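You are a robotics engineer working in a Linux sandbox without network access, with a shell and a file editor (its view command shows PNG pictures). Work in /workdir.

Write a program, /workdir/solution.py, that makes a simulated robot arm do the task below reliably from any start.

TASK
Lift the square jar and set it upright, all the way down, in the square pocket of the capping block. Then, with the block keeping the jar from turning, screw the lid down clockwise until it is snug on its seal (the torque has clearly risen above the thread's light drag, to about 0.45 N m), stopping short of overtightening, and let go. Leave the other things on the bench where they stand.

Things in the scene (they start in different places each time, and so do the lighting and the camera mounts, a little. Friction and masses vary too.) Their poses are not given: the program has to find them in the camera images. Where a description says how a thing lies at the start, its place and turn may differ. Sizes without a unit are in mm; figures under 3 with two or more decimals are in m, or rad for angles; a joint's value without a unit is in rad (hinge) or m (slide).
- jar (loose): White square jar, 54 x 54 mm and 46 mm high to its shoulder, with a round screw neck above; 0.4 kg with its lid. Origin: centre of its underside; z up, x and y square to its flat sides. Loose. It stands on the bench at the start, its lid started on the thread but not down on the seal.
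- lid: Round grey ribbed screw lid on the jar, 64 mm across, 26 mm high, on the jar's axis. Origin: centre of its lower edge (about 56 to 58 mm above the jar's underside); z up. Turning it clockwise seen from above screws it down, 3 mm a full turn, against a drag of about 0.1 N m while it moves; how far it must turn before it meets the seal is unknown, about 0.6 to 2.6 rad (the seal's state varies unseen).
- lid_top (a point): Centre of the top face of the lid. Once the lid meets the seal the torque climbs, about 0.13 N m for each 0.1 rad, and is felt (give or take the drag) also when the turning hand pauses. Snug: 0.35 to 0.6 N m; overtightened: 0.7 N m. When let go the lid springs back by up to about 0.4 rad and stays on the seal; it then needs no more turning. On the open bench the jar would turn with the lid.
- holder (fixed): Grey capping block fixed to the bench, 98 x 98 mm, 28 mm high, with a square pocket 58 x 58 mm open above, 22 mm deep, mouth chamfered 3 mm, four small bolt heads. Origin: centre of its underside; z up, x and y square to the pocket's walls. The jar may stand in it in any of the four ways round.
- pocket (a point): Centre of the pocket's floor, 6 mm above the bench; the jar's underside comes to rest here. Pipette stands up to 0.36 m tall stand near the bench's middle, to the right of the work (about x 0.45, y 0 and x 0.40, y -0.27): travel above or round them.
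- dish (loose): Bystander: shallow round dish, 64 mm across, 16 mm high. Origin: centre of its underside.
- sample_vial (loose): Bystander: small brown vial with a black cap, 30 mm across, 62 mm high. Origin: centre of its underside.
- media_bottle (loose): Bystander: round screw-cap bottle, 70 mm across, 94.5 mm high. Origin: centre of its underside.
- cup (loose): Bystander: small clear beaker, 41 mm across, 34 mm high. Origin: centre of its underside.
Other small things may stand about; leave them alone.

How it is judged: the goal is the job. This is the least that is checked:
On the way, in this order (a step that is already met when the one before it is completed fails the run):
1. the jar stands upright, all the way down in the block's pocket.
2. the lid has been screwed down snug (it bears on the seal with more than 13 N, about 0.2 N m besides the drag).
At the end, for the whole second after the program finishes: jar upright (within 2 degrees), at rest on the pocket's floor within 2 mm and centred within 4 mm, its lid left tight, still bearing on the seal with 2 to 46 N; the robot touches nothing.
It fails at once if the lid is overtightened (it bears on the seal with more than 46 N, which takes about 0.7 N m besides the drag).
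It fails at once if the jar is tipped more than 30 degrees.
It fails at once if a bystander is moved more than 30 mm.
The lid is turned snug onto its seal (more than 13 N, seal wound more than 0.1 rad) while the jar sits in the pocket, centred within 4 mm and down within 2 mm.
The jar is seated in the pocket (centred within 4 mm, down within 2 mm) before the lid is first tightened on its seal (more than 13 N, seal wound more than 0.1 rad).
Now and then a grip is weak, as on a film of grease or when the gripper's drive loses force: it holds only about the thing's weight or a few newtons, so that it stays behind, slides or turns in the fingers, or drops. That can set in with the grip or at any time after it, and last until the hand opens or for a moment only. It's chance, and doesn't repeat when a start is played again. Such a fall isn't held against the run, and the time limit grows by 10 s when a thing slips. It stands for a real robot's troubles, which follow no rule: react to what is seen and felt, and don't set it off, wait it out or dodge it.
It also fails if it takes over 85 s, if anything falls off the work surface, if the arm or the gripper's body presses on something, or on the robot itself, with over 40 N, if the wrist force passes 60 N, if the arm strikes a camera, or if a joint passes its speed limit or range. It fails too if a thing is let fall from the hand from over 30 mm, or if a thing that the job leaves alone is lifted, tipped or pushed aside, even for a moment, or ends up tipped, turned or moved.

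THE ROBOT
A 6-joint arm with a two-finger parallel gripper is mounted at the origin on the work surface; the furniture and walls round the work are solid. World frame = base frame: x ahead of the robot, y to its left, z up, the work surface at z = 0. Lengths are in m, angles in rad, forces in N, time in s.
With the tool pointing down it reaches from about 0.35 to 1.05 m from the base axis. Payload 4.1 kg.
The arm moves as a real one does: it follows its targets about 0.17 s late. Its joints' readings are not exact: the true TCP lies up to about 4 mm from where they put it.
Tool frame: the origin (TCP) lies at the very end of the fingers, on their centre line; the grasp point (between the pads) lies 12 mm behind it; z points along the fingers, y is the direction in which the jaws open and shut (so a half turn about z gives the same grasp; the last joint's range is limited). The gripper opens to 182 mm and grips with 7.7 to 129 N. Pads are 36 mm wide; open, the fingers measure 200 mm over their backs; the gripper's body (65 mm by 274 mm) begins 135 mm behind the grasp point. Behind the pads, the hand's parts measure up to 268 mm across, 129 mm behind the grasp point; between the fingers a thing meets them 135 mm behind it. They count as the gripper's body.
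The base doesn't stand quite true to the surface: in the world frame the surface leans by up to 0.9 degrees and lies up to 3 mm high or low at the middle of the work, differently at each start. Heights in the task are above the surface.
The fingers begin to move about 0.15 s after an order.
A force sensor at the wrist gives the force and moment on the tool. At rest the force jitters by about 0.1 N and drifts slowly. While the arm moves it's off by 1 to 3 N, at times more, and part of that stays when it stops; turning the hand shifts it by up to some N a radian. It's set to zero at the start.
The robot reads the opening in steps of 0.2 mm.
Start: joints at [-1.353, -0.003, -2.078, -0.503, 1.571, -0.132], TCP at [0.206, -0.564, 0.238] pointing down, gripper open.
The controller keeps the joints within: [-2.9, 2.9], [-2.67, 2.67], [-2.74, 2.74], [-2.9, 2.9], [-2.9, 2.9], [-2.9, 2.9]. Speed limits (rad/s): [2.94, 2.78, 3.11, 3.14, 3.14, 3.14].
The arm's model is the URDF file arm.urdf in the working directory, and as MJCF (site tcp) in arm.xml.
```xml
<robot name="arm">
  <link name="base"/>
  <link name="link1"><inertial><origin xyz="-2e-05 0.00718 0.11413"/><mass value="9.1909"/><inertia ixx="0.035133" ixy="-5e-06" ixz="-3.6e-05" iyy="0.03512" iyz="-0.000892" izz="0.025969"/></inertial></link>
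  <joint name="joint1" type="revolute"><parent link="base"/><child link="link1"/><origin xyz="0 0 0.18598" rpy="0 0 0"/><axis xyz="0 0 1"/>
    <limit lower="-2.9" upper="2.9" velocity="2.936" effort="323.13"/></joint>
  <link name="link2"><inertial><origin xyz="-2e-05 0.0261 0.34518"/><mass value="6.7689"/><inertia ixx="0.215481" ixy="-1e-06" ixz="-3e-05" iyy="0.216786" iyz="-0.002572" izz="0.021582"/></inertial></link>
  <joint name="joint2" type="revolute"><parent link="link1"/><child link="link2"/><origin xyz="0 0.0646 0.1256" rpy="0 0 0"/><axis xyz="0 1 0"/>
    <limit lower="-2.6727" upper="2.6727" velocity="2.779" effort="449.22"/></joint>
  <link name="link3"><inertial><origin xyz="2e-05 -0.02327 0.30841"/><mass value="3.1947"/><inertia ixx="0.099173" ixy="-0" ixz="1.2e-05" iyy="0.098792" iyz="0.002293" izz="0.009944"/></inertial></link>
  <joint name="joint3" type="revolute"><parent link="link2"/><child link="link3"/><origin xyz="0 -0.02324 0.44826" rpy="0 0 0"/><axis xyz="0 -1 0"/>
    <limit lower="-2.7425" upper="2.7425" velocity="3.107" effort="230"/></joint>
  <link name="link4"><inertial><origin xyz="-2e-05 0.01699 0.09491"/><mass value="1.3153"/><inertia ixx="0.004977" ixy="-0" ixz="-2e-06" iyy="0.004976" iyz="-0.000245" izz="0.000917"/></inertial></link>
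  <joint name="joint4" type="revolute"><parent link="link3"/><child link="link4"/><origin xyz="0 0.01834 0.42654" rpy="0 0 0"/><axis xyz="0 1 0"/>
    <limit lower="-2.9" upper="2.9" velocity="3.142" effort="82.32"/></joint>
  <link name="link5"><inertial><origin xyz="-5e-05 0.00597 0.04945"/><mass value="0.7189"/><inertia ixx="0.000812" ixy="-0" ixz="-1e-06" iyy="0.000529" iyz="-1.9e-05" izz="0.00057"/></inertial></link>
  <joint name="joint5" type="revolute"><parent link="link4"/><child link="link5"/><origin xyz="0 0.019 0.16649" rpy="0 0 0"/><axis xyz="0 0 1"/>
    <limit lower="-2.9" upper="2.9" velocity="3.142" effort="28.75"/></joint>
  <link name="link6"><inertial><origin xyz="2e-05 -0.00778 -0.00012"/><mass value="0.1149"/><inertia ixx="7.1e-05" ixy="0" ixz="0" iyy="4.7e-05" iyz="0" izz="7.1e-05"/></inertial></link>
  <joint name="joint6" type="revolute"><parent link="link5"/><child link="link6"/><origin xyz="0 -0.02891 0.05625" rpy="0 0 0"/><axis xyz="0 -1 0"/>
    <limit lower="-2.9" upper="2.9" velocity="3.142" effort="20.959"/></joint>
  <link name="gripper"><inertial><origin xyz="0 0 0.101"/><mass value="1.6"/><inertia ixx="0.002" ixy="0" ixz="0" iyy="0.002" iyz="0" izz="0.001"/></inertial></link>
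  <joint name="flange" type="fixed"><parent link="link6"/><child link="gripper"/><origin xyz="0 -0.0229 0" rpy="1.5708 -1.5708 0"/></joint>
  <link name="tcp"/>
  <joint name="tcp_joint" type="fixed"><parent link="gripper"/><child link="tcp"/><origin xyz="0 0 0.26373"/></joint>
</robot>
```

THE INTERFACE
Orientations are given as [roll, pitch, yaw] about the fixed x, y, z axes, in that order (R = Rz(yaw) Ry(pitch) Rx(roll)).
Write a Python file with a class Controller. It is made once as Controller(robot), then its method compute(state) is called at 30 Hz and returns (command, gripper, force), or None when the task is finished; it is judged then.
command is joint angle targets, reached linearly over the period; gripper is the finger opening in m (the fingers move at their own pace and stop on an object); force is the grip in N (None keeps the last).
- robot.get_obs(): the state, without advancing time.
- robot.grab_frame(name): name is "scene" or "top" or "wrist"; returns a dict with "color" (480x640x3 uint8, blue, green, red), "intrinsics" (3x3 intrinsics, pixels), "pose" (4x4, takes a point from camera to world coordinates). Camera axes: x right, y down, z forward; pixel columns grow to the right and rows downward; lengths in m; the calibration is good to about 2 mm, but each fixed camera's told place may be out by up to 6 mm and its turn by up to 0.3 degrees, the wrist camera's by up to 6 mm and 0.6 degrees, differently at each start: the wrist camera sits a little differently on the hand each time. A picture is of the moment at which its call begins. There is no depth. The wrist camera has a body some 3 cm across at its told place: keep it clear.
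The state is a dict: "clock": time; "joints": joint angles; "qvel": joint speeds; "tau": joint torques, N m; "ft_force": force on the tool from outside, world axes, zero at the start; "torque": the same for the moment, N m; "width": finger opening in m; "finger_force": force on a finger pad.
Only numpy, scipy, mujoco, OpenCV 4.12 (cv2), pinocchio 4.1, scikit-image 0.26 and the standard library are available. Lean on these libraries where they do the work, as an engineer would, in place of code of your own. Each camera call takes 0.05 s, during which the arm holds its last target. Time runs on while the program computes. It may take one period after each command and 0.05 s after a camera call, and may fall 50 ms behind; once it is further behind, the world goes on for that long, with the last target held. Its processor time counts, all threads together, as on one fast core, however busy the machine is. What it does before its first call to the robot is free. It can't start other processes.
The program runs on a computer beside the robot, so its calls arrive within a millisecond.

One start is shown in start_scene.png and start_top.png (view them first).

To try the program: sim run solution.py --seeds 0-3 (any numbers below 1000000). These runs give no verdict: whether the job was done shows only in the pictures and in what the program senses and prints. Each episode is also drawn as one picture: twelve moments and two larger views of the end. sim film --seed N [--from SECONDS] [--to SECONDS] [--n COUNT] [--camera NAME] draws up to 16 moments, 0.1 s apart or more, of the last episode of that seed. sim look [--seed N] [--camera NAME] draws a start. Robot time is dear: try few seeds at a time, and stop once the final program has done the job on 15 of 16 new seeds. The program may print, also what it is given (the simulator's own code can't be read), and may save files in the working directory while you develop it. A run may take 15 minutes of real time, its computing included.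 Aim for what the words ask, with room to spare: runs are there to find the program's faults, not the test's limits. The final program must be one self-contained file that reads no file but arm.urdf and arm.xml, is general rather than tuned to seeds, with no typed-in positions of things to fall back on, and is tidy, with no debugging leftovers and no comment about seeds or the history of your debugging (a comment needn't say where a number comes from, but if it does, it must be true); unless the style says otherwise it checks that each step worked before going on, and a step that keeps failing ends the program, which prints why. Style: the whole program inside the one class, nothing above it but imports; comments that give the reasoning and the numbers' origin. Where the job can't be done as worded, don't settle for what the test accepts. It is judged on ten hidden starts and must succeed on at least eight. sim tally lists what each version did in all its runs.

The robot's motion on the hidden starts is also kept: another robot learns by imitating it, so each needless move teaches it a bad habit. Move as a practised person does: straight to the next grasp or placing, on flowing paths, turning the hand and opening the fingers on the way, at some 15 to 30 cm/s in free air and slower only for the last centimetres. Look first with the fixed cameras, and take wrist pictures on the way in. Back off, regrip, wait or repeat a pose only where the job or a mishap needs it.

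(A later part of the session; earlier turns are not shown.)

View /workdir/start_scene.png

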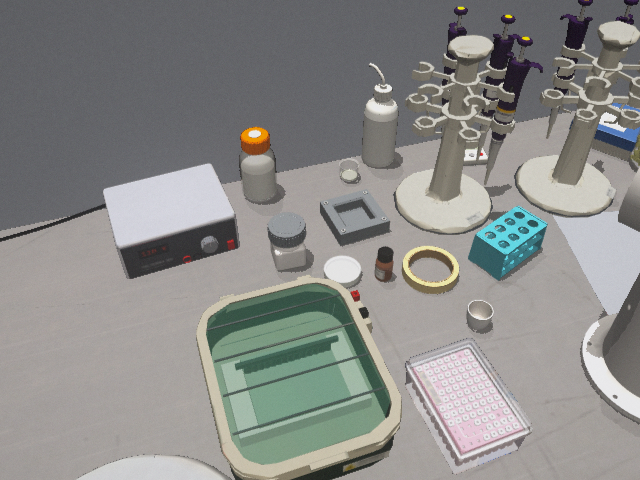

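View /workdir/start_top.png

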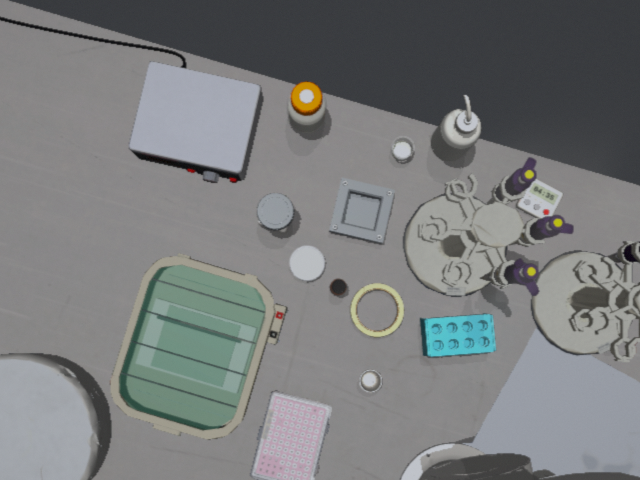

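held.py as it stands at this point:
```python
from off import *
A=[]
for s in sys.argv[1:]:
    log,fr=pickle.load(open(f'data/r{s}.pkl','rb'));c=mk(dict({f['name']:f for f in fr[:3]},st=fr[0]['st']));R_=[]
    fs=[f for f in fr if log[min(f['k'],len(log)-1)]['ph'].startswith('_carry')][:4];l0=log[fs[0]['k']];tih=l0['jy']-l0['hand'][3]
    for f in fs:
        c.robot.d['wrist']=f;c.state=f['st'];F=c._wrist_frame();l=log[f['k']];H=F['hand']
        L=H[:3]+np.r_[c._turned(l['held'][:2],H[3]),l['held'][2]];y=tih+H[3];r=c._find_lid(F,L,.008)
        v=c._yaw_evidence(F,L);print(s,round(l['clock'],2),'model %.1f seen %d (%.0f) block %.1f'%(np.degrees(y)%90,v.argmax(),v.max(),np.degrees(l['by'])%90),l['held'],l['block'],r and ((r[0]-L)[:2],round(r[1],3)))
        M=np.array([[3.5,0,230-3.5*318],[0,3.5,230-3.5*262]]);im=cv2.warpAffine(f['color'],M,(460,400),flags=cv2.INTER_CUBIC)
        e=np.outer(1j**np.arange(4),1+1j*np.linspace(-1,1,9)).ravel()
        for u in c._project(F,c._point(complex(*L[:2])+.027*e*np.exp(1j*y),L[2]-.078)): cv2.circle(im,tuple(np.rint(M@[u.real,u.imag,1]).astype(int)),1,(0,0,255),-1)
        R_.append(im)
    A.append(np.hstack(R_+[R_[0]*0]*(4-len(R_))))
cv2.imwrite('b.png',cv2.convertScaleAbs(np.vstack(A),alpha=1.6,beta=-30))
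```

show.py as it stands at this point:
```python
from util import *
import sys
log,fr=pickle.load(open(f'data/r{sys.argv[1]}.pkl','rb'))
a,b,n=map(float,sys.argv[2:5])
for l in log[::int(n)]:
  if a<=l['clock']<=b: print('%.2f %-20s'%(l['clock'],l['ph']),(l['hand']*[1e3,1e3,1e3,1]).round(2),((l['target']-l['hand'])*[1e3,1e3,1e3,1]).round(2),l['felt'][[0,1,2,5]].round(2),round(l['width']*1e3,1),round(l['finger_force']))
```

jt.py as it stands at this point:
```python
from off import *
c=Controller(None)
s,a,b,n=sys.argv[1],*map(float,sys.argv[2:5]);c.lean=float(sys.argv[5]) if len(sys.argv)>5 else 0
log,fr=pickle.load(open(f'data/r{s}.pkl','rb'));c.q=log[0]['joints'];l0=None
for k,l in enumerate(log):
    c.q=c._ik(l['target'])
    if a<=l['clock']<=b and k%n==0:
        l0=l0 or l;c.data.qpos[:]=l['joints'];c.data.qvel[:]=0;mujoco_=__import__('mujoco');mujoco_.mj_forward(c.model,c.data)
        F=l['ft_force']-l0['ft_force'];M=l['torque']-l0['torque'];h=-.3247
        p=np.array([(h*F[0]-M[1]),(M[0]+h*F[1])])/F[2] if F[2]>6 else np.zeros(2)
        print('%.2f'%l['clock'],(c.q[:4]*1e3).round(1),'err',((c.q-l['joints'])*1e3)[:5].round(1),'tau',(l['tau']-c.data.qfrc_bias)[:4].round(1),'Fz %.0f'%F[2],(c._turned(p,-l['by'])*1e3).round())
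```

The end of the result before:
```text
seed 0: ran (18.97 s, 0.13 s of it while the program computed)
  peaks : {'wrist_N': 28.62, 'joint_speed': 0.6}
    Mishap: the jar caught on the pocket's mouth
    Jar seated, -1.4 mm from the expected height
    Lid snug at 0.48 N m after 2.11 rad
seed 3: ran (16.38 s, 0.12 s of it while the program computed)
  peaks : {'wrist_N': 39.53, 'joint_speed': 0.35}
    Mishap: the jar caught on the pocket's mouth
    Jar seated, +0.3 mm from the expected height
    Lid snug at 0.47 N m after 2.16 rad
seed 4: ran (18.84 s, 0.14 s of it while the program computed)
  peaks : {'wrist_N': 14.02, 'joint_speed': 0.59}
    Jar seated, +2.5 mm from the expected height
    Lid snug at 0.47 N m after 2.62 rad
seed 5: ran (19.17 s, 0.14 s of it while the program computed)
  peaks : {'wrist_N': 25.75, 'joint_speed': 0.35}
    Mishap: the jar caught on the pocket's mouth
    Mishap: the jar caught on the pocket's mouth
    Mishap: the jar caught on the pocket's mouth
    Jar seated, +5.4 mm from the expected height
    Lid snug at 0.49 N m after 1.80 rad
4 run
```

```bash
cd /workdir; python3 held.py 0 3 4 5; python3 show.py 0 8.1 11.6 3; python3 show.py 3 7.3 11.5 3;python3 show.py 5 8 15 3; for s in 0 3 5; do python3 jt.py $s 8 15 2 | grep -o -e '^[0-9.]* ' -e 'Fz.*' | paste - - | grep -v "\[0. 0" | head -12; done
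```

View /workdir/b.png

```text
0 6.0 model 4.0 seen 4 (45) block 70.0 [ 0.0008 -0.0004  0.0217] [0.593  0.1996 0.0339] (array([0.    , 0.0001]), np.float32(0.538))
0 6.52 model 4.0 seen 2 (44) block 70.0 [ 0.0008 -0.0004  0.0217] [0.593  0.1996 0.0339] (array([-0.0002,  0.0004]), np.float32(0.581))
0 7.8 model 58.2 seen 57 (44) block 69.7 [ 0.0008 -0.0004  0.0217] [0.5963 0.1984 0.0341] (array([ 0.0003, -0.0001]), np.float32(0.62))
0 8.32 model 69.7 seen 71 (40) block 69.5 [ 0.0008 -0.0004  0.0217] [0.597  0.1981 0.0334] (array([0.0004, 0.0002]), np.float32(0.627))
3 5.68 model 41.0 seen 41 (59) block 3.0 [ 0.0001 -0.0002  0.0216] [0.5023 0.3058 0.0319] (array([-0.0001,  0.    ]), np.float32(0.537))
3 6.2 model 41.0 seen 42 (65) block 3.0 [ 0.0001 -0.0002  0.0216] [0.5023 0.3058 0.0319] (array([0.0003, 0.0002]), np.float32(0.522))
3 6.88 model 70.2 seen 71 (55) block 3.1 [ 0.0001 -0.0002  0.0216] [0.5021 0.3052 0.0327] (array([-0.    ,  0.0005]), np.float32(0.535))
3 7.33 model 87.4 seen 88 (58) block 3.3 [ 0.0001 -0.0002  0.0216] [0.501  0.3059 0.0313] (array([-0.0001,  0.0005]), np.float32(0.515))
4 6.14 model 48.0 seen 48 (37) block 72.6 [0.0001 0.0004 0.0216] [0.4903 0.1588 0.0341] (array([-0.    , -0.0001]), np.float32(0.58))
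4 6.66 model 48.0 seen 48 (38) block 72.6 [0.0001 0.0004 0.0216] [0.4903 0.1588 0.0341] (array([ 0.0002, -0.0002]), np.float32(0.632))
4 7.41 model 65.2 seen 61 (27) block 72.6 [0.0001 0.0004 0.0216] [0.4903 0.1588 0.0341] (array([-0.0001, -0.0006]), np.float32(0.522))
4 7.86 model 72.4 seen 72 (31) block 72.6 [0.0001 0.0004 0.0216] [0.491  0.1574 0.032 ] (array([-0.0003, -0.0005]), np.float32(0.521))
5 6.41 model 24.0 seen 89 (19) block 80.9 [0.004  0.0003 0.0217] [0.4606 0.3397 0.0359] (array([ 0.0001, -0.0001]), np.float32(0.485))
5 6.92 model 24.0 seen 17 (16) block 80.9 [0.004  0.0003 0.0217] [0.4606 0.3397 0.0359] (array([0.0002, 0.0001]), np.float32(0.479))
5 7.94 model 87.8 seen 75 (17) block 81.1 [0.004  0.0003 0.0217] [0.4572 0.3403 0.0335] (array([-0.0003,  0.0004]), np.float32(0.482))
5 8.36 model 86.0 seen 86 (17) block 81.4 [0.004  0.0003 0.0217] [0.4567 0.3402 0.0323] (array([-0.0001,  0.0002]), np.float32(0.379))
8.18 _carry               [583.15 216.6  116.31   0.3 ] [ 10.62 -16.25  -5.31   0.04] [-2.44 -1.84 -3.37  0.02] 63.5 40
8.28 _carry               [586.56 211.13 114.93   0.33] [  8.45 -12.48  -7.46   0.02] [-1.92 -2.04 -3.24  0.02] 63.5 40
8.43 _carry               [588.87 204.69 109.58   0.35] [ 6.45 -6.2  -5.66 -0.  ] [-2.54 -2.39 -3.47  0.01] 63.5 40
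8.53 _carry               [591.66 201.93 106.7    0.35] [ 4.44 -3.78 -5.95 -0.02] [-2.11 -1.99 -3.63  0.02] 63.5 40
8.63 _seat_lower          [593.56 200.11 103.5    0.35] [ 2.54 -1.96 -4.1  -0.02] [-1.96 -2.37 -3.81  0.02] 63.5 40
8.73 _seat_lower          [594.74 198.95 100.6    0.34] [ 1.36 -0.81 -2.2  -0.01] [-1.99 -2.2  -3.77  0.03] 63.5 40
8.83 _seat_lower          [595.61 198.44  99.16   0.34] [ 0.49 -0.29 -1.92 -0.  ] [-1.94 -1.91 -3.94  0.02] 63.5 40
8.93 _seat_lower          [596.38 198.33  98.64   0.34] [-0.28 -0.18 -3.4  -0.  ] [-2.41 -1.91 -3.65  0.03] 63.5 40
9.03 _seat_lower          [597.25 198.41  97.97   0.33] [-1.15 -0.26 -4.73 -0.  ] [-2.41 -2.22 -3.09  0.03] 63.5 40
9.13 _seat_lower          [598.   198.53  96.62   0.33] [-1.9  -0.38 -5.39 -0.  ] [-2.47 -2.11 -3.4   0.01] 63.5 40
9.23 _seat_lower          [598.72 198.65  95.06   0.33] [-2.62 -0.51 -5.82 -0.  ] [-2.24 -2.02 -3.54  0.01] 63.5 40
9.33 _seat_lower          [599.47 198.8   93.56   0.33] [-3.37 -0.65 -6.32 -0.  ] [-2.07 -1.95 -3.46  0.03] 63.5 40
9.43 _seat_lower          [600.08 198.89  92.15   0.33] [-3.98 -0.75 -6.91 -0.  ] [-4.63 -2.8   5.19  0.03] 63.5 40
9.53 _seat_move           [601.45 199.18  92.05   0.33] [-5.61 -1.14  3.34 -0.  ] [-9.52 -3.81 25.93  0.03] 63.5 40
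9.63 _seat_move           [600.92 199.05  92.3    0.33] [-5.76 -1.29 12.03  0.  ] [-5.51 -3.18 15.89  0.03] 63.5 40
9.73 _seat_move           [596.62 198.22  93.72   0.33] [-1.84 -0.62 15.58  0.  ] [-1.79 -1.98 -3.81  0.02] 63.5 40
9.83 _seat_lower          [593.91 197.69 100.37   0.33] [ 0.8  -0.12  8.4   0.  ] [-2.43 -1.77 -3.99  0.02] 63.5 40
9.93 _seat_lower          [593.38 197.59 106.27   0.33] [ 1.33 -0.01  0.5   0.  ] [-2.73 -1.85 -2.79  0.03] 63.5 40
10.03 _seat_lower          [593.3  197.57 107.2    0.33] [ 1.41  0.01 -2.43  0.  ] [-2.55 -2.13 -3.33  0.02] 63.5 40
10.13 _seat_lower          [593.32 197.58 107.22   0.33] [ 1.39  0.   -4.44  0.  ] [-2.23 -2.08 -3.51  0.01] 63.5 40
10.23 _seat_lower          [592.78 197.47 105.49   0.33] [ 1.94  0.11 -4.59  0.  ] [-2.55 -1.82 -3.37  0.01] 63.5 40
10.33 _seat_lower          [593.72 197.65 103.39   0.33] [ 1.   -0.07 -3.89  0.  ] [-2.22 -2.12 -3.64  0.01] 63.5 40
10.43 _seat_lower          [594.59 197.83 101.45   0.33] [ 0.12 -0.25 -3.95  0.  ] [-2.16 -1.91 -3.63  0.03] 63.5 40
10.53 _seat_lower          [595.53 198.01 100.1    0.33] [-0.82 -0.44 -4.6   0.  ] [-2.06 -1.77 -3.51  0.02] 63.5 40
10.63 _seat_lower          [596.7  197.62  98.85   0.33] [-1.98 -0.04 -5.35  0.  ] [-2.13 -1.88 -3.37  0.02] 63.5 40
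10.73 _seat_lower          [597.71 197.42  97.48   0.33] [-3.    0.16 -5.98  0.  ] [-1.88 -2.17 -3.24  0.02] 63.5 40
10.83 _seat_lower          [597.95 197.46  95.62   0.33] [-3.24  0.12 -6.12  0.  ] [-2.16 -2.04 -3.04  0.02] 63.5 40
10.93 _seat_lower          [596.5  197.18  92.46   0.33] [-1.78  0.4  -4.95  0.  ] [-2.14 -2.11 -3.63  0.02] 63.5 40
11.03 _seat_lower          [595.59 197.    89.71   0.33] [-0.87  0.58 -6.2   0.  ] [-2.08 -1.96 -3.83  0.01] 63.5 40
11.13 _seat_lower          [595.58 197.    87.11   0.33] [-0.86  0.58 -7.6   0.  ] [-2.16 -2.18 -3.42  0.02] 63.5 40
11.23 _seat_lower          [595.42 196.96  83.36   0.33] [-0.71  0.62 -6.67  0.  ] [-2.36 -1.68 -3.49  0.04] 63.5 40
11.33 _seat_lower          [595.11 196.88  79.34   0.33] [-0.4   0.7  -4.08  0.  ] [-1.63 -2.36 -3.36  0.04] 63.5 40
11.43 _seat_lower          [594.96 196.85  76.54   0.33] [-0.24  0.73 -2.18  0.  ] [-0.66 -2.54 -3.56  0.07] 63.5 40
11.53 _seat_lower          [595.   196.86  75.17   0.33] [-0.29  0.72 -1.71  0.  ] [-0.65 -2.48 -3.54  0.05] 63.5 40
7.42 _carry               [508.42 299.31 115.2    1.08] [-5.76  4.41 -5.7   0.05] [-0.58 -0.15 -4.47 -0.  ] 63.3 40
7.52 _carry               [506.55 302.47 115.18   1.11] [-5.03  2.94 -9.55  0.04] [-0.11 -0.11 -4.33 -0.01] 63.3 40
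7.62 _carry               [503.95 304.34 112.36   1.13] [ -2.77   1.28 -10.61   0.02] [-0.05 -0.4  -3.75 -0.  ] 63.3 40
7.72 _carry               [502.12 305.3  107.11   1.14] [-1.38  0.54 -8.49  0.01] [-0.48 -0.39 -3.93 -0.  ] 63.3 40
7.82 _seat_lower          [500.83 305.4  101.83   1.15] [-0.09  0.44 -5.04  0.  ] [-0.57 -0.59 -4.53  0.  ] 63.3 40
7.92 _seat_lower          [500.36 305.45  98.32   1.15] [ 0.39  0.39 -3.53  0.  ] [-0.42 -0.68 -4.4   0.  ] 63.3 40
8.02 _seat_lower          [500.56 305.63  96.33   1.15] [ 0.18  0.22 -3.54  0.  ] [-0.41 -0.39 -4.2   0.  ] 63.3 40
8.12 _seat_lower          [500.79 305.77  94.61   1.15] [-0.05  0.08 -3.82  0.  ] [-0.12 -0.53 -4.06  0.  ] 63.3 40
8.22 _seat_lower          [500.83 305.81  92.67   1.15] [-0.08  0.03 -3.88  0.  ] [-0.33 -0.59 -4.32 -0.  ] 63.3 40
8.32 _seat_lower          [501.17 305.95  91.     1.15] [-0.43 -0.11 -4.21  0.  ] [-2.13 -2.    2.09 -0.04] 63.3 40
8.42 _seat_move           [502.23 306.45  90.46   1.15] [-1.52 -0.87  3.6  -0.  ] [-14.06  -8.07  27.91  -0.14] 63.3 40
8.52 _seat_move           [502.22 306.46  90.62   1.15] [-1.61 -1.63 12.38 -0.02] [-16.39  -9.25  30.65  -0.13] 63.3 40
8.62 _seat_move           [499.58 305.31  91.83   1.15] [ 0.97 -0.88 16.15 -0.02] [-1.12  0.42 -1.52 -0.03] 63.3 40
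8.72 _seat_lower          [496.28 303.84  96.64   1.14] [ 4.27  0.52 10.81 -0.01] [-0.34 -0.41 -5.05 -0.  ] 63.3 40
8.82 _seat_lower          [496.36 303.87 102.65   1.14] [ 4.19  0.49  2.8  -0.01] [-1.02 -0.55 -4.17 -0.01] 63.3 40
8.92 _seat_lower          [498.33 304.73 105.35   1.13] [ 2.22 -0.37 -1.9  -0.  ] [-0.32 -0.54 -3.94  0.  ] 63.3 40
9.02 _seat_lower          [498.84 304.96 105.77   1.13] [ 1.71 -0.6  -4.32 -0.  ] [ 0.1  -0.35 -4.12 -0.01] 63.3 40
9.12 _seat_lower          [498.33 304.74 104.06   1.13] [ 2.22 -0.38 -4.6  -0.  ] [-0.29 -0.25 -4.42  0.  ] 63.3 40
9.22 _seat_lower          [499.43 305.22 102.22   1.13] [ 1.12 -0.86 -4.33 -0.  ] [-0.29 -0.48 -4.21 -0.  ] 63.3 40
9.32 _seat_lower          [500.31 305.6  100.28   1.13] [ 0.23 -1.25 -3.55 -0.  ] [-0.43 -0.47 -4.28  0.  ] 63.3 40
9.42 _seat_lower          [501.05 305.93  98.94   1.13] [-0.5  -1.57 -3.06 -0.  ] [-0.58 -0.37 -4.5  -0.  ] 63.3 40
9.52 _seat_lower          [501.67 306.2   98.19   1.13] [-1.13 -1.85 -2.91 -0.  ] [-0.38 -0.56 -4.23  0.  ] 63.3 40
9.62 _seat_lower          [502.15 306.41  97.74   1.13] [-1.61 -2.05 -2.91 -0.  ] [-0.31 -0.48 -4.14 -0.  ] 63.3 40
9.72 _seat_lower          [502.49 306.56  97.41   1.13] [-1.94 -2.2  -2.91 -0.  ] [-0.3  -0.44 -4.24 -0.  ] 63.3 40
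9.82 _seat_lower          [502.33 306.49  96.85   1.13] [-1.79 -2.13 -2.58 -0.  ] [ 0.09 -0.3  -3.82 -0.01] 63.3 40
9.92 _seat_lower          [500.98 305.9   95.42   1.13] [-0.44 -1.54 -1.33 -0.  ] [-0.22 -0.52 -4.19 -0.01] 63.3 40
10.02 _seat_lower          [500.31 305.61  94.61   1.13] [ 0.23 -1.25 -0.65 -0.  ] [-0.33 -0.45 -4.31 -0.  ] 63.3 40
10.12 _seat_lower          [500.17 305.54  94.32   1.13] [ 0.37 -1.19 -0.45 -0.  ] [-0.26 -0.23 -4.31  0.01] 63.3 40
10.22 _seat_lower          [500.24 305.28  94.14   1.13] [ 0.31 -0.93 -1.63 -0.  ] [-0.28 -0.18 -4.22 -0.  ] 63.3 40
10.32 _seat_lower          [500.76 304.61  93.85   1.13] [-0.22 -0.25 -3.34 -0.  ] [-0.25 -0.7  -4.14  0.  ] 63.3 40
10.42 _seat_lower          [500.96 304.34  92.51   1.13] [-0.42  0.02 -4.    0.  ] [-0.41 -0.43 -4.21  0.01] 63.3 40
10.52 _seat_lower          [500.73 304.2   90.3    1.13] [-0.18  0.16 -3.79  0.  ] [-0.64 -0.35 -4.24 -0.  ] 63.3 40
10.62 _seat_lower          [500.59 304.14  88.09   1.13] [-0.05  0.21 -5.58  0.  ] [-0.29 -0.34 -4.38 -0.  ] 63.3 40
10.72 _seat_lower          [500.84 304.25  85.69   1.13] [-0.29  0.11 -7.18  0.  ] [-0.29 -0.42 -4.42 -0.  ] 63.3 40
10.82 _seat_lower          [500.83 304.25  82.08   1.13] [-0.28  0.11 -6.9   0.  ] [-0.2  -0.14 -4.15  0.  ] 63.3 40
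10.92 _seat_lower          [500.53 304.11  77.92   1.13] [ 0.02  0.24 -4.48  0.  ] [-0.18 -0.31 -4.36 -0.  ] 63.3 40
11.02 _seat_lower          [500.24 303.99  74.64   1.13] [ 0.31  0.37 -2.16  0.  ] [-0.17 -0.38 -4.7  -0.  ] 63.3 40
11.12 _seat_lower          [500.32 304.03  73.01   1.13] [ 0.22  0.33 -1.43  0.  ] [-0.17 -0.31 -4.65  0.  ] 63.3 40
11.22 _seat_lower          [500.63 304.16  72.35   1.13] [-0.08  0.2  -1.67  0.  ] [-0.11 -0.37 -4.31 -0.01] 63.3 40
11.32 _seat_lower          [500.8  304.23  71.69   1.13] [-0.25  0.13 -1.91  0.  ] [-0.4  -0.39 -4.38 -0.01] 63.3 40
11.42 _seat_lower          [500.79 304.23  70.79   1.13] [-0.24  0.13 -1.91  0.  ] [-0.22 -0.31 -4.27 -0.  ] 63.3 40
8.09 _carry               [489.43 313.11 118.34   2.34] [-14.87  12.01  -2.86  -0.01] [-0.63  0.75 -3.63  0.01] 63.3 40
8.19 _carry               [482.99 319.84 118.29   2.33] [-14.69  10.96  -4.21   0.04] [ 0.19 -0.44 -3.79  0.01] 63.3 40
8.29 _carry               [475.72 326.09 116.92   2.35] [-12.09   8.98  -4.88   0.05] [ 0.35  0.19 -3.62  0.01] 63.3 40
8.44 _carry               [466.2  333.41 113.91   2.38] [-5.24  4.01 -5.37  0.02] [-0.29  0.19 -3.85  0.02] 63.3 40
8.54 _carry               [463.51 336.39 113.38   2.39] [-3.27  1.22 -9.13 -0.03] [-0.57  0.15 -3.79  0.01] 63.3 40
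8.64 _carry               [462.6  338.07 111.44   2.39] [ -2.82  -0.59 -10.57  -0.07] [ 0.02  0.34 -2.78  0.03] 63.3 40
8.74 _seat_lower          [461.13 337.94 106.3    2.36] [-1.62 -0.56 -7.58 -0.07] [ 0.46 -0.32 -3.69  0.03] 63.3 40
8.84 _seat_lower          [460.02 337.5  101.99   2.31] [-0.5  -0.12 -4.37 -0.03] [ 0.07 -0.13 -3.96  0.01] 63.3 40
8.94 _seat_lower          [459.75 337.4   99.72   2.29] [-0.23 -0.02 -4.1  -0.01] [-0.29 -0.38 -3.75  0.01] 63.3 40
9.04 _seat_lower          [459.97 337.54  98.2    2.28] [-0.45 -0.16 -4.58 -0.  ] [-0.4  -0.37 -3.56  0.02] 63.3 40
9.14 _seat_move           [461.15 338.3   97.43   2.28] [-1.7  -0.91  0.8  -0.  ] [-4.21 -1.15 11.64  0.  ] 63.3 40
9.24 _seat_move           [461.96 338.86  97.15   2.28] [-2.92 -1.49  6.06 -0.  ] [-7.22 -1.93 24.82 -0.  ] 63.3 40
9.34 _seat_move           [460.99 338.33  97.55   2.28] [-2.7  -0.97 14.6  -0.01] [-0.75  0.24  9.51  0.02] 63.3 40
9.44 _seat_move           [456.6  335.96  99.66   2.28] [ 1.42  1.4  15.77 -0.  ] [-0.14 -0.03 -4.03  0.02] 63.3 40
9.54 _seat_lower          [454.41 334.79 105.83   2.27] [ 3.61  2.57  7.6  -0.  ] [-0.97 -0.85 -4.27  0.01] 63.3 40
9.64 _seat_lower          [456.11 335.71 111.42   2.27] [1.9  1.66 0.01 0.  ] [-0.64 -0.68 -2.71  0.02] 63.3 40
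9.74 _seat_lower          [457.45 336.46 112.8    2.27] [ 0.57  0.9  -3.37  0.  ] [ 0.27 -0.56 -3.27  0.01] 63.3 40
9.84 _seat_lower          [456.9  337.02 112.34   2.27] [ 1.12  0.34 -4.91 -0.  ] [-0.29 -0.25 -3.21  0.02] 63.3 40
9.94 _seat_lower          [456.7  337.2  110.13   2.27] [ 1.32  0.17 -4.7  -0.  ] [-0.78 -0.33 -4.    0.03] 63.3 40
10.04 _seat_lower          [457.93 337.86 108.32   2.27] [ 0.08 -0.5  -4.89 -0.  ] [-0.26 -0.39 -3.52  0.03] 63.3 40
10.14 _seat_lower          [458.95 338.42 106.61   2.27] [-0.93 -1.05 -5.18 -0.  ] [-0.17 -0.38 -3.81  0.02] 63.3 40
10.24 _seat_lower          [459.98 338.97 105.23   2.27] [-1.96 -1.61 -5.63 -0.  ] [-0.36 -0.44 -3.74  0.01] 63.3 40
10.34 _seat_lower          [460.93 339.49 103.99   2.27] [-2.92 -2.13 -5.73 -0.  ] [-0.2  -0.33 -3.63  0.02] 63.3 40
10.44 _seat_lower          [460.21 339.09 101.63   2.27] [-2.19 -1.73 -4.33 -0.  ] [-0.23 -0.03 -3.4   0.02] 63.3 40
10.54 _seat_lower          [458.79 338.33  99.08   2.27] [-0.77 -0.96 -2.5  -0.  ] [-0.41 -0.19 -3.91  0.02] 63.3 40
10.64 _seat_lower          [458.41 338.14  97.84   2.27] [-0.39 -0.78 -3.26 -0.  ] [-1.15 -0.65 -1.33  0.03] 63.3 40
10.74 _seat_move           [459.16 338.56  97.55   2.27] [-1.27 -1.21  1.76 -0.  ] [-2.48 -0.9   6.32  0.02] 63.3 40
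10.84 _seat_move           [459.38 338.71  97.37   2.27] [-2.11 -1.39  9.32 -0.  ] [-4.61 -0.81 14.67  0.01] 63.3 40
10.94 _seat_move           [457.79 337.78  97.94   2.27] [-1.14 -0.5  16.14 -0.  ] [ 0.19 -0.    1.02  0.03] 63.3 40
11.04 _seat_lower          [453.72 335.58 101.75   2.27] [ 2.8   1.69 13.28 -0.  ] [-0.6  -0.45 -4.63  0.03] 63.3 40
11.14 _seat_lower          [452.99 335.19 108.52   2.27] [3.53 2.08 4.51 0.  ] [-0.5  -0.22 -3.69  0.03] 63.3 40
11.24 _seat_lower          [455.01 336.28 112.6    2.27] [ 1.51  0.99 -1.57  0.  ] [-0.07 -0.32 -2.94  0.01] 63.3 40
11.34 _seat_lower          [455.71 336.66 113.2    2.27] [ 0.81  0.61 -4.18  0.  ] [-0.1  -0.25 -3.8   0.02] 63.3 40
11.44 _seat_lower          [455.27 336.42 111.81   2.27] [ 1.25  0.84 -4.78  0.  ] [-0.23 -0.2  -3.33  0.01] 63.3 40
11.54 _seat_lower          [456.04 336.84 109.81   2.27] [ 0.48  0.43 -4.78  0.  ] [-0.71 -0.49 -3.89  0.02] 63.3 40
11.64 _seat_lower          [457.14 337.43 107.93   2.27] [-0.62 -0.16 -4.9   0.  ] [-0.17 -0.18 -3.56  0.02] 63.3 40
11.74 _seat_lower          [458.17 337.99 106.37   2.27] [-1.65 -0.73 -5.34  0.  ] [-0.42 -0.55 -3.7   0.01] 63.3 40
11.84 _seat_lower          [459.2  338.55 105.08   2.27] [-2.68 -1.28 -5.77  0.  ] [-0.66 -0.6  -3.74  0.01] 63.3 40
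11.94 _seat_lower          [459.88 338.91 103.66   2.27] [-3.36 -1.65 -5.61  0.  ] [-0.07 -0.44 -3.42  0.01] 63.3 40
12.04 _seat_lower          [458.58 338.21 100.89   2.27] [-2.06 -0.95 -3.76  0.  ] [-0.12 -0.16 -3.6   0.02] 63.3 40
12.14 _seat_lower          [457.4  337.57  98.63   2.27] [-0.87 -0.3  -2.63  0.  ] [-0.27 -0.28 -3.9   0.03] 63.3 40
12.24 _seat_lower          [457.41 337.59  97.75   2.27] [-0.89 -0.32 -3.76  0.  ] [-1.06 -0.68  0.09  0.01] 63.3 40
12.34 _seat_move           [458.16 338.03  97.35   2.27] [-1.9  -0.82  3.6  -0.  ] [-3.09 -0.86  8.66  0.01] 63.3 40
12.44 _seat_move           [458.19 338.02  97.46   2.27] [-2.67 -0.94 12.43 -0.  ] [-3.08 -0.43 10.04  0.01] 63.3 40
12.54 _seat_move           [455.05 336.31  98.51   2.27] [ 0.07  0.68 16.35 -0.  ] [ 0.34 -0.02 -2.58  0.01] 63.3 40
12.64 _seat_lower          [452.   334.65 104.09   2.27] [ 3.04  2.33 10.24 -0.  ] [-0.7  -0.83 -4.53  0.03] 63.3 40
12.74 _seat_lower          [452.39 334.86 110.41   2.27] [ 2.66  2.12  1.92 -0.  ] [-1.   -0.61 -3.61  0.02] 63.3 40
12.84 _seat_lower          [454.18 335.83 112.9    2.27] [ 0.87  1.15 -2.57  0.  ] [-0.32 -0.32 -2.79  0.01] 63.3 40
12.94 _seat_lower          [454.44 335.97 113.02   2.27] [ 0.61  1.01 -4.68  0.  ] [-0.18 -0.3  -3.57  0.01] 63.3 40
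13.04 _seat_lower          [453.78 336.01 110.93   2.27] [ 1.26  0.97 -4.59  0.  ] [-0.58 -0.77 -3.73  0.03] 63.3 40
13.14 _seat_lower          [454.65 337.17 109.13   2.27] [ 0.4  -0.19 -4.8  -0.  ] [-0.46 -0.25 -3.9   0.01] 63.3 40
13.24 _seat_lower          [455.64 337.8  107.32   2.27] [-0.59 -0.83 -4.99 -0.  ] [-0.42 -0.4  -4.12  0.02] 63.3 40
13.34 _seat_lower          [456.68 338.37 105.88   2.27] [-1.63 -1.39 -5.52 -0.  ] [-0.32 -0.51 -3.94  0.03] 63.3 40
13.44 _seat_lower          [457.69 338.92 104.63   2.27] [-2.64 -1.94 -5.81 -0.  ] [-0.45 -0.43 -3.71  0.01] 63.3 40
13.54 _seat_lower          [457.81 338.99 102.84   2.27] [-2.76 -2.01 -5.14 -0.  ] [-0.15 -0.32 -3.28  0.01] 63.3 40
13.64 _seat_lower          [456.27 338.15 100.     2.27] [-1.23 -1.17 -3.13 -0.  ] [-0.49 -0.28 -3.71  0.01] 63.3 40
13.74 _seat_lower          [455.38 337.66  98.12   2.27] [-0.33 -0.68 -2.8  -0.  ] [-0.48 -0.64 -4.04  0.02] 63.3 40
13.84 _seat_lower          [455.27 337.6   97.05   2.27] [-0.22 -0.62 -3.73 -0.  ] [-0.2  -0.51 -3.71  0.03] 63.3 40
13.94 _seat_lower          [455.25 337.6   95.5    2.27] [-0.2  -0.62 -4.17 -0.  ] [-0.2  -0.51 -3.43  0.02] 63.3 40
14.04 _seat_lower          [455.04 337.49  93.33   2.27] [ 0.01 -0.51 -4.   -0.  ] [-0.25 -0.12 -3.45  0.03] 63.3 40
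14.14 _seat_lower          [454.91 337.43  91.15   2.27] [ 0.13 -0.45 -3.83 -0.  ] [-0.57  0.23 -3.49  0.03] 63.3 40
14.24 _seat_lower          [454.89 337.42  89.1    2.27] [ 0.16 -0.44 -5.78 -0.  ] [-0.19  0.61 -3.44  0.04] 63.3 40
14.34 _seat_lower          [455.07 337.51  86.68   2.27] [-0.02 -0.53 -7.35 -0.  ] [-0.08  0.19 -3.48  0.03] 63.3 40
14.44 _seat_lower          [454.99 337.48  82.99   2.27] [ 0.05 -0.5  -6.91 -0.  ] [-0.01  0.19 -3.36  0.03] 63.3 40
14.54 _seat_lower          [454.76 337.37  78.88   2.27] [ 0.29 -0.39 -4.46 -0.  ] [-0.16  0.84 -3.29  0.04] 63.3 40
14.64 _seat_lower          [454.89 337.49  76.08   2.27] [ 0.16 -0.51 -2.62 -0.  ] [-1.54  1.08  2.89  0.05] 63.3 40
14.74 _screw_stroke        [456.33 338.18  76.01   2.27] [-1.38 -1.29 -0.36 -0.03] [-5.22 -3.35 21.05  0.01] 63.3 40
14.84 _screw_stroke        [456.43 338.24  76.05   2.25] [-1.73 -1.56 -0.17 -0.11] [-3.28 -2.41 20.64  0.1 ] 63.3 40
14.94 _screw_stroke        [456.42 338.24  76.05   2.21] [-2.1  -1.8  -0.06 -0.17] [-0.77 -0.9  18.53  0.16] 63.3 40
9.43 	Fz 23 [ 22. -10.]
9.50 	Fz 30 [ 16. -10.]
9.57 	Fz 33 [13. -6.]
12.10 	Fz 10 [34.  1.]
12.17 	Fz 14 [22. -6.]
12.23 	Fz 16 [18. -6.]
12.30 	Fz 14 [ 16. -10.]
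12.37 	Fz 13 [14. -4.]
12.43 	Fz 13 [  8. -11.]
12.50 	Fz 12 [ -5. -10.]
12.57 	Fz 11 [-20. -16.]
12.63 	Fz 10 [ -2. -19.]
8.35 	Fz 23 [ 4. 23.]
8.42 	Fz 41 [ 7. 22.]
8.48 	Fz 39 [ 8. 21.]
8.55 	Fz 7 [-35.  28.]
11.55 	Fz 8 [ 18. -21.]
11.62 	Fz 23 [18. -3.]
11.68 	Fz 28 [19. -0.]
11.75 	Fz 28 [18.  0.]
11.82 	Fz 28 [21.  1.]
11.88 	Fz 28 [ 9. -1.]
11.95 	Fz 27 [11. -7.]
12.02 	Fz 26 [16.  1.]
9.11 	Fz 15 [ 18. -21.]
9.18 	Fz 25 [ 15. -17.]
9.24 	Fz 30 [ 14. -16.]
9.31 	Fz 8 [30. -3.]
10.71 	Fz 10 [ 37. -21.]
10.78 	Fz 18 [ 22. -16.]
10.84 	Fz 19 [ 21. -20.]
12.24 	Fz 7 [ 53. -13.]
12.31 	Fz 12 [ 28. -24.]
12.38 	Fz 17 [ 28. -26.]
12.44 	Fz 8 [ 48. -30.]
14.64 	Fz 19 [10. -8.]
```

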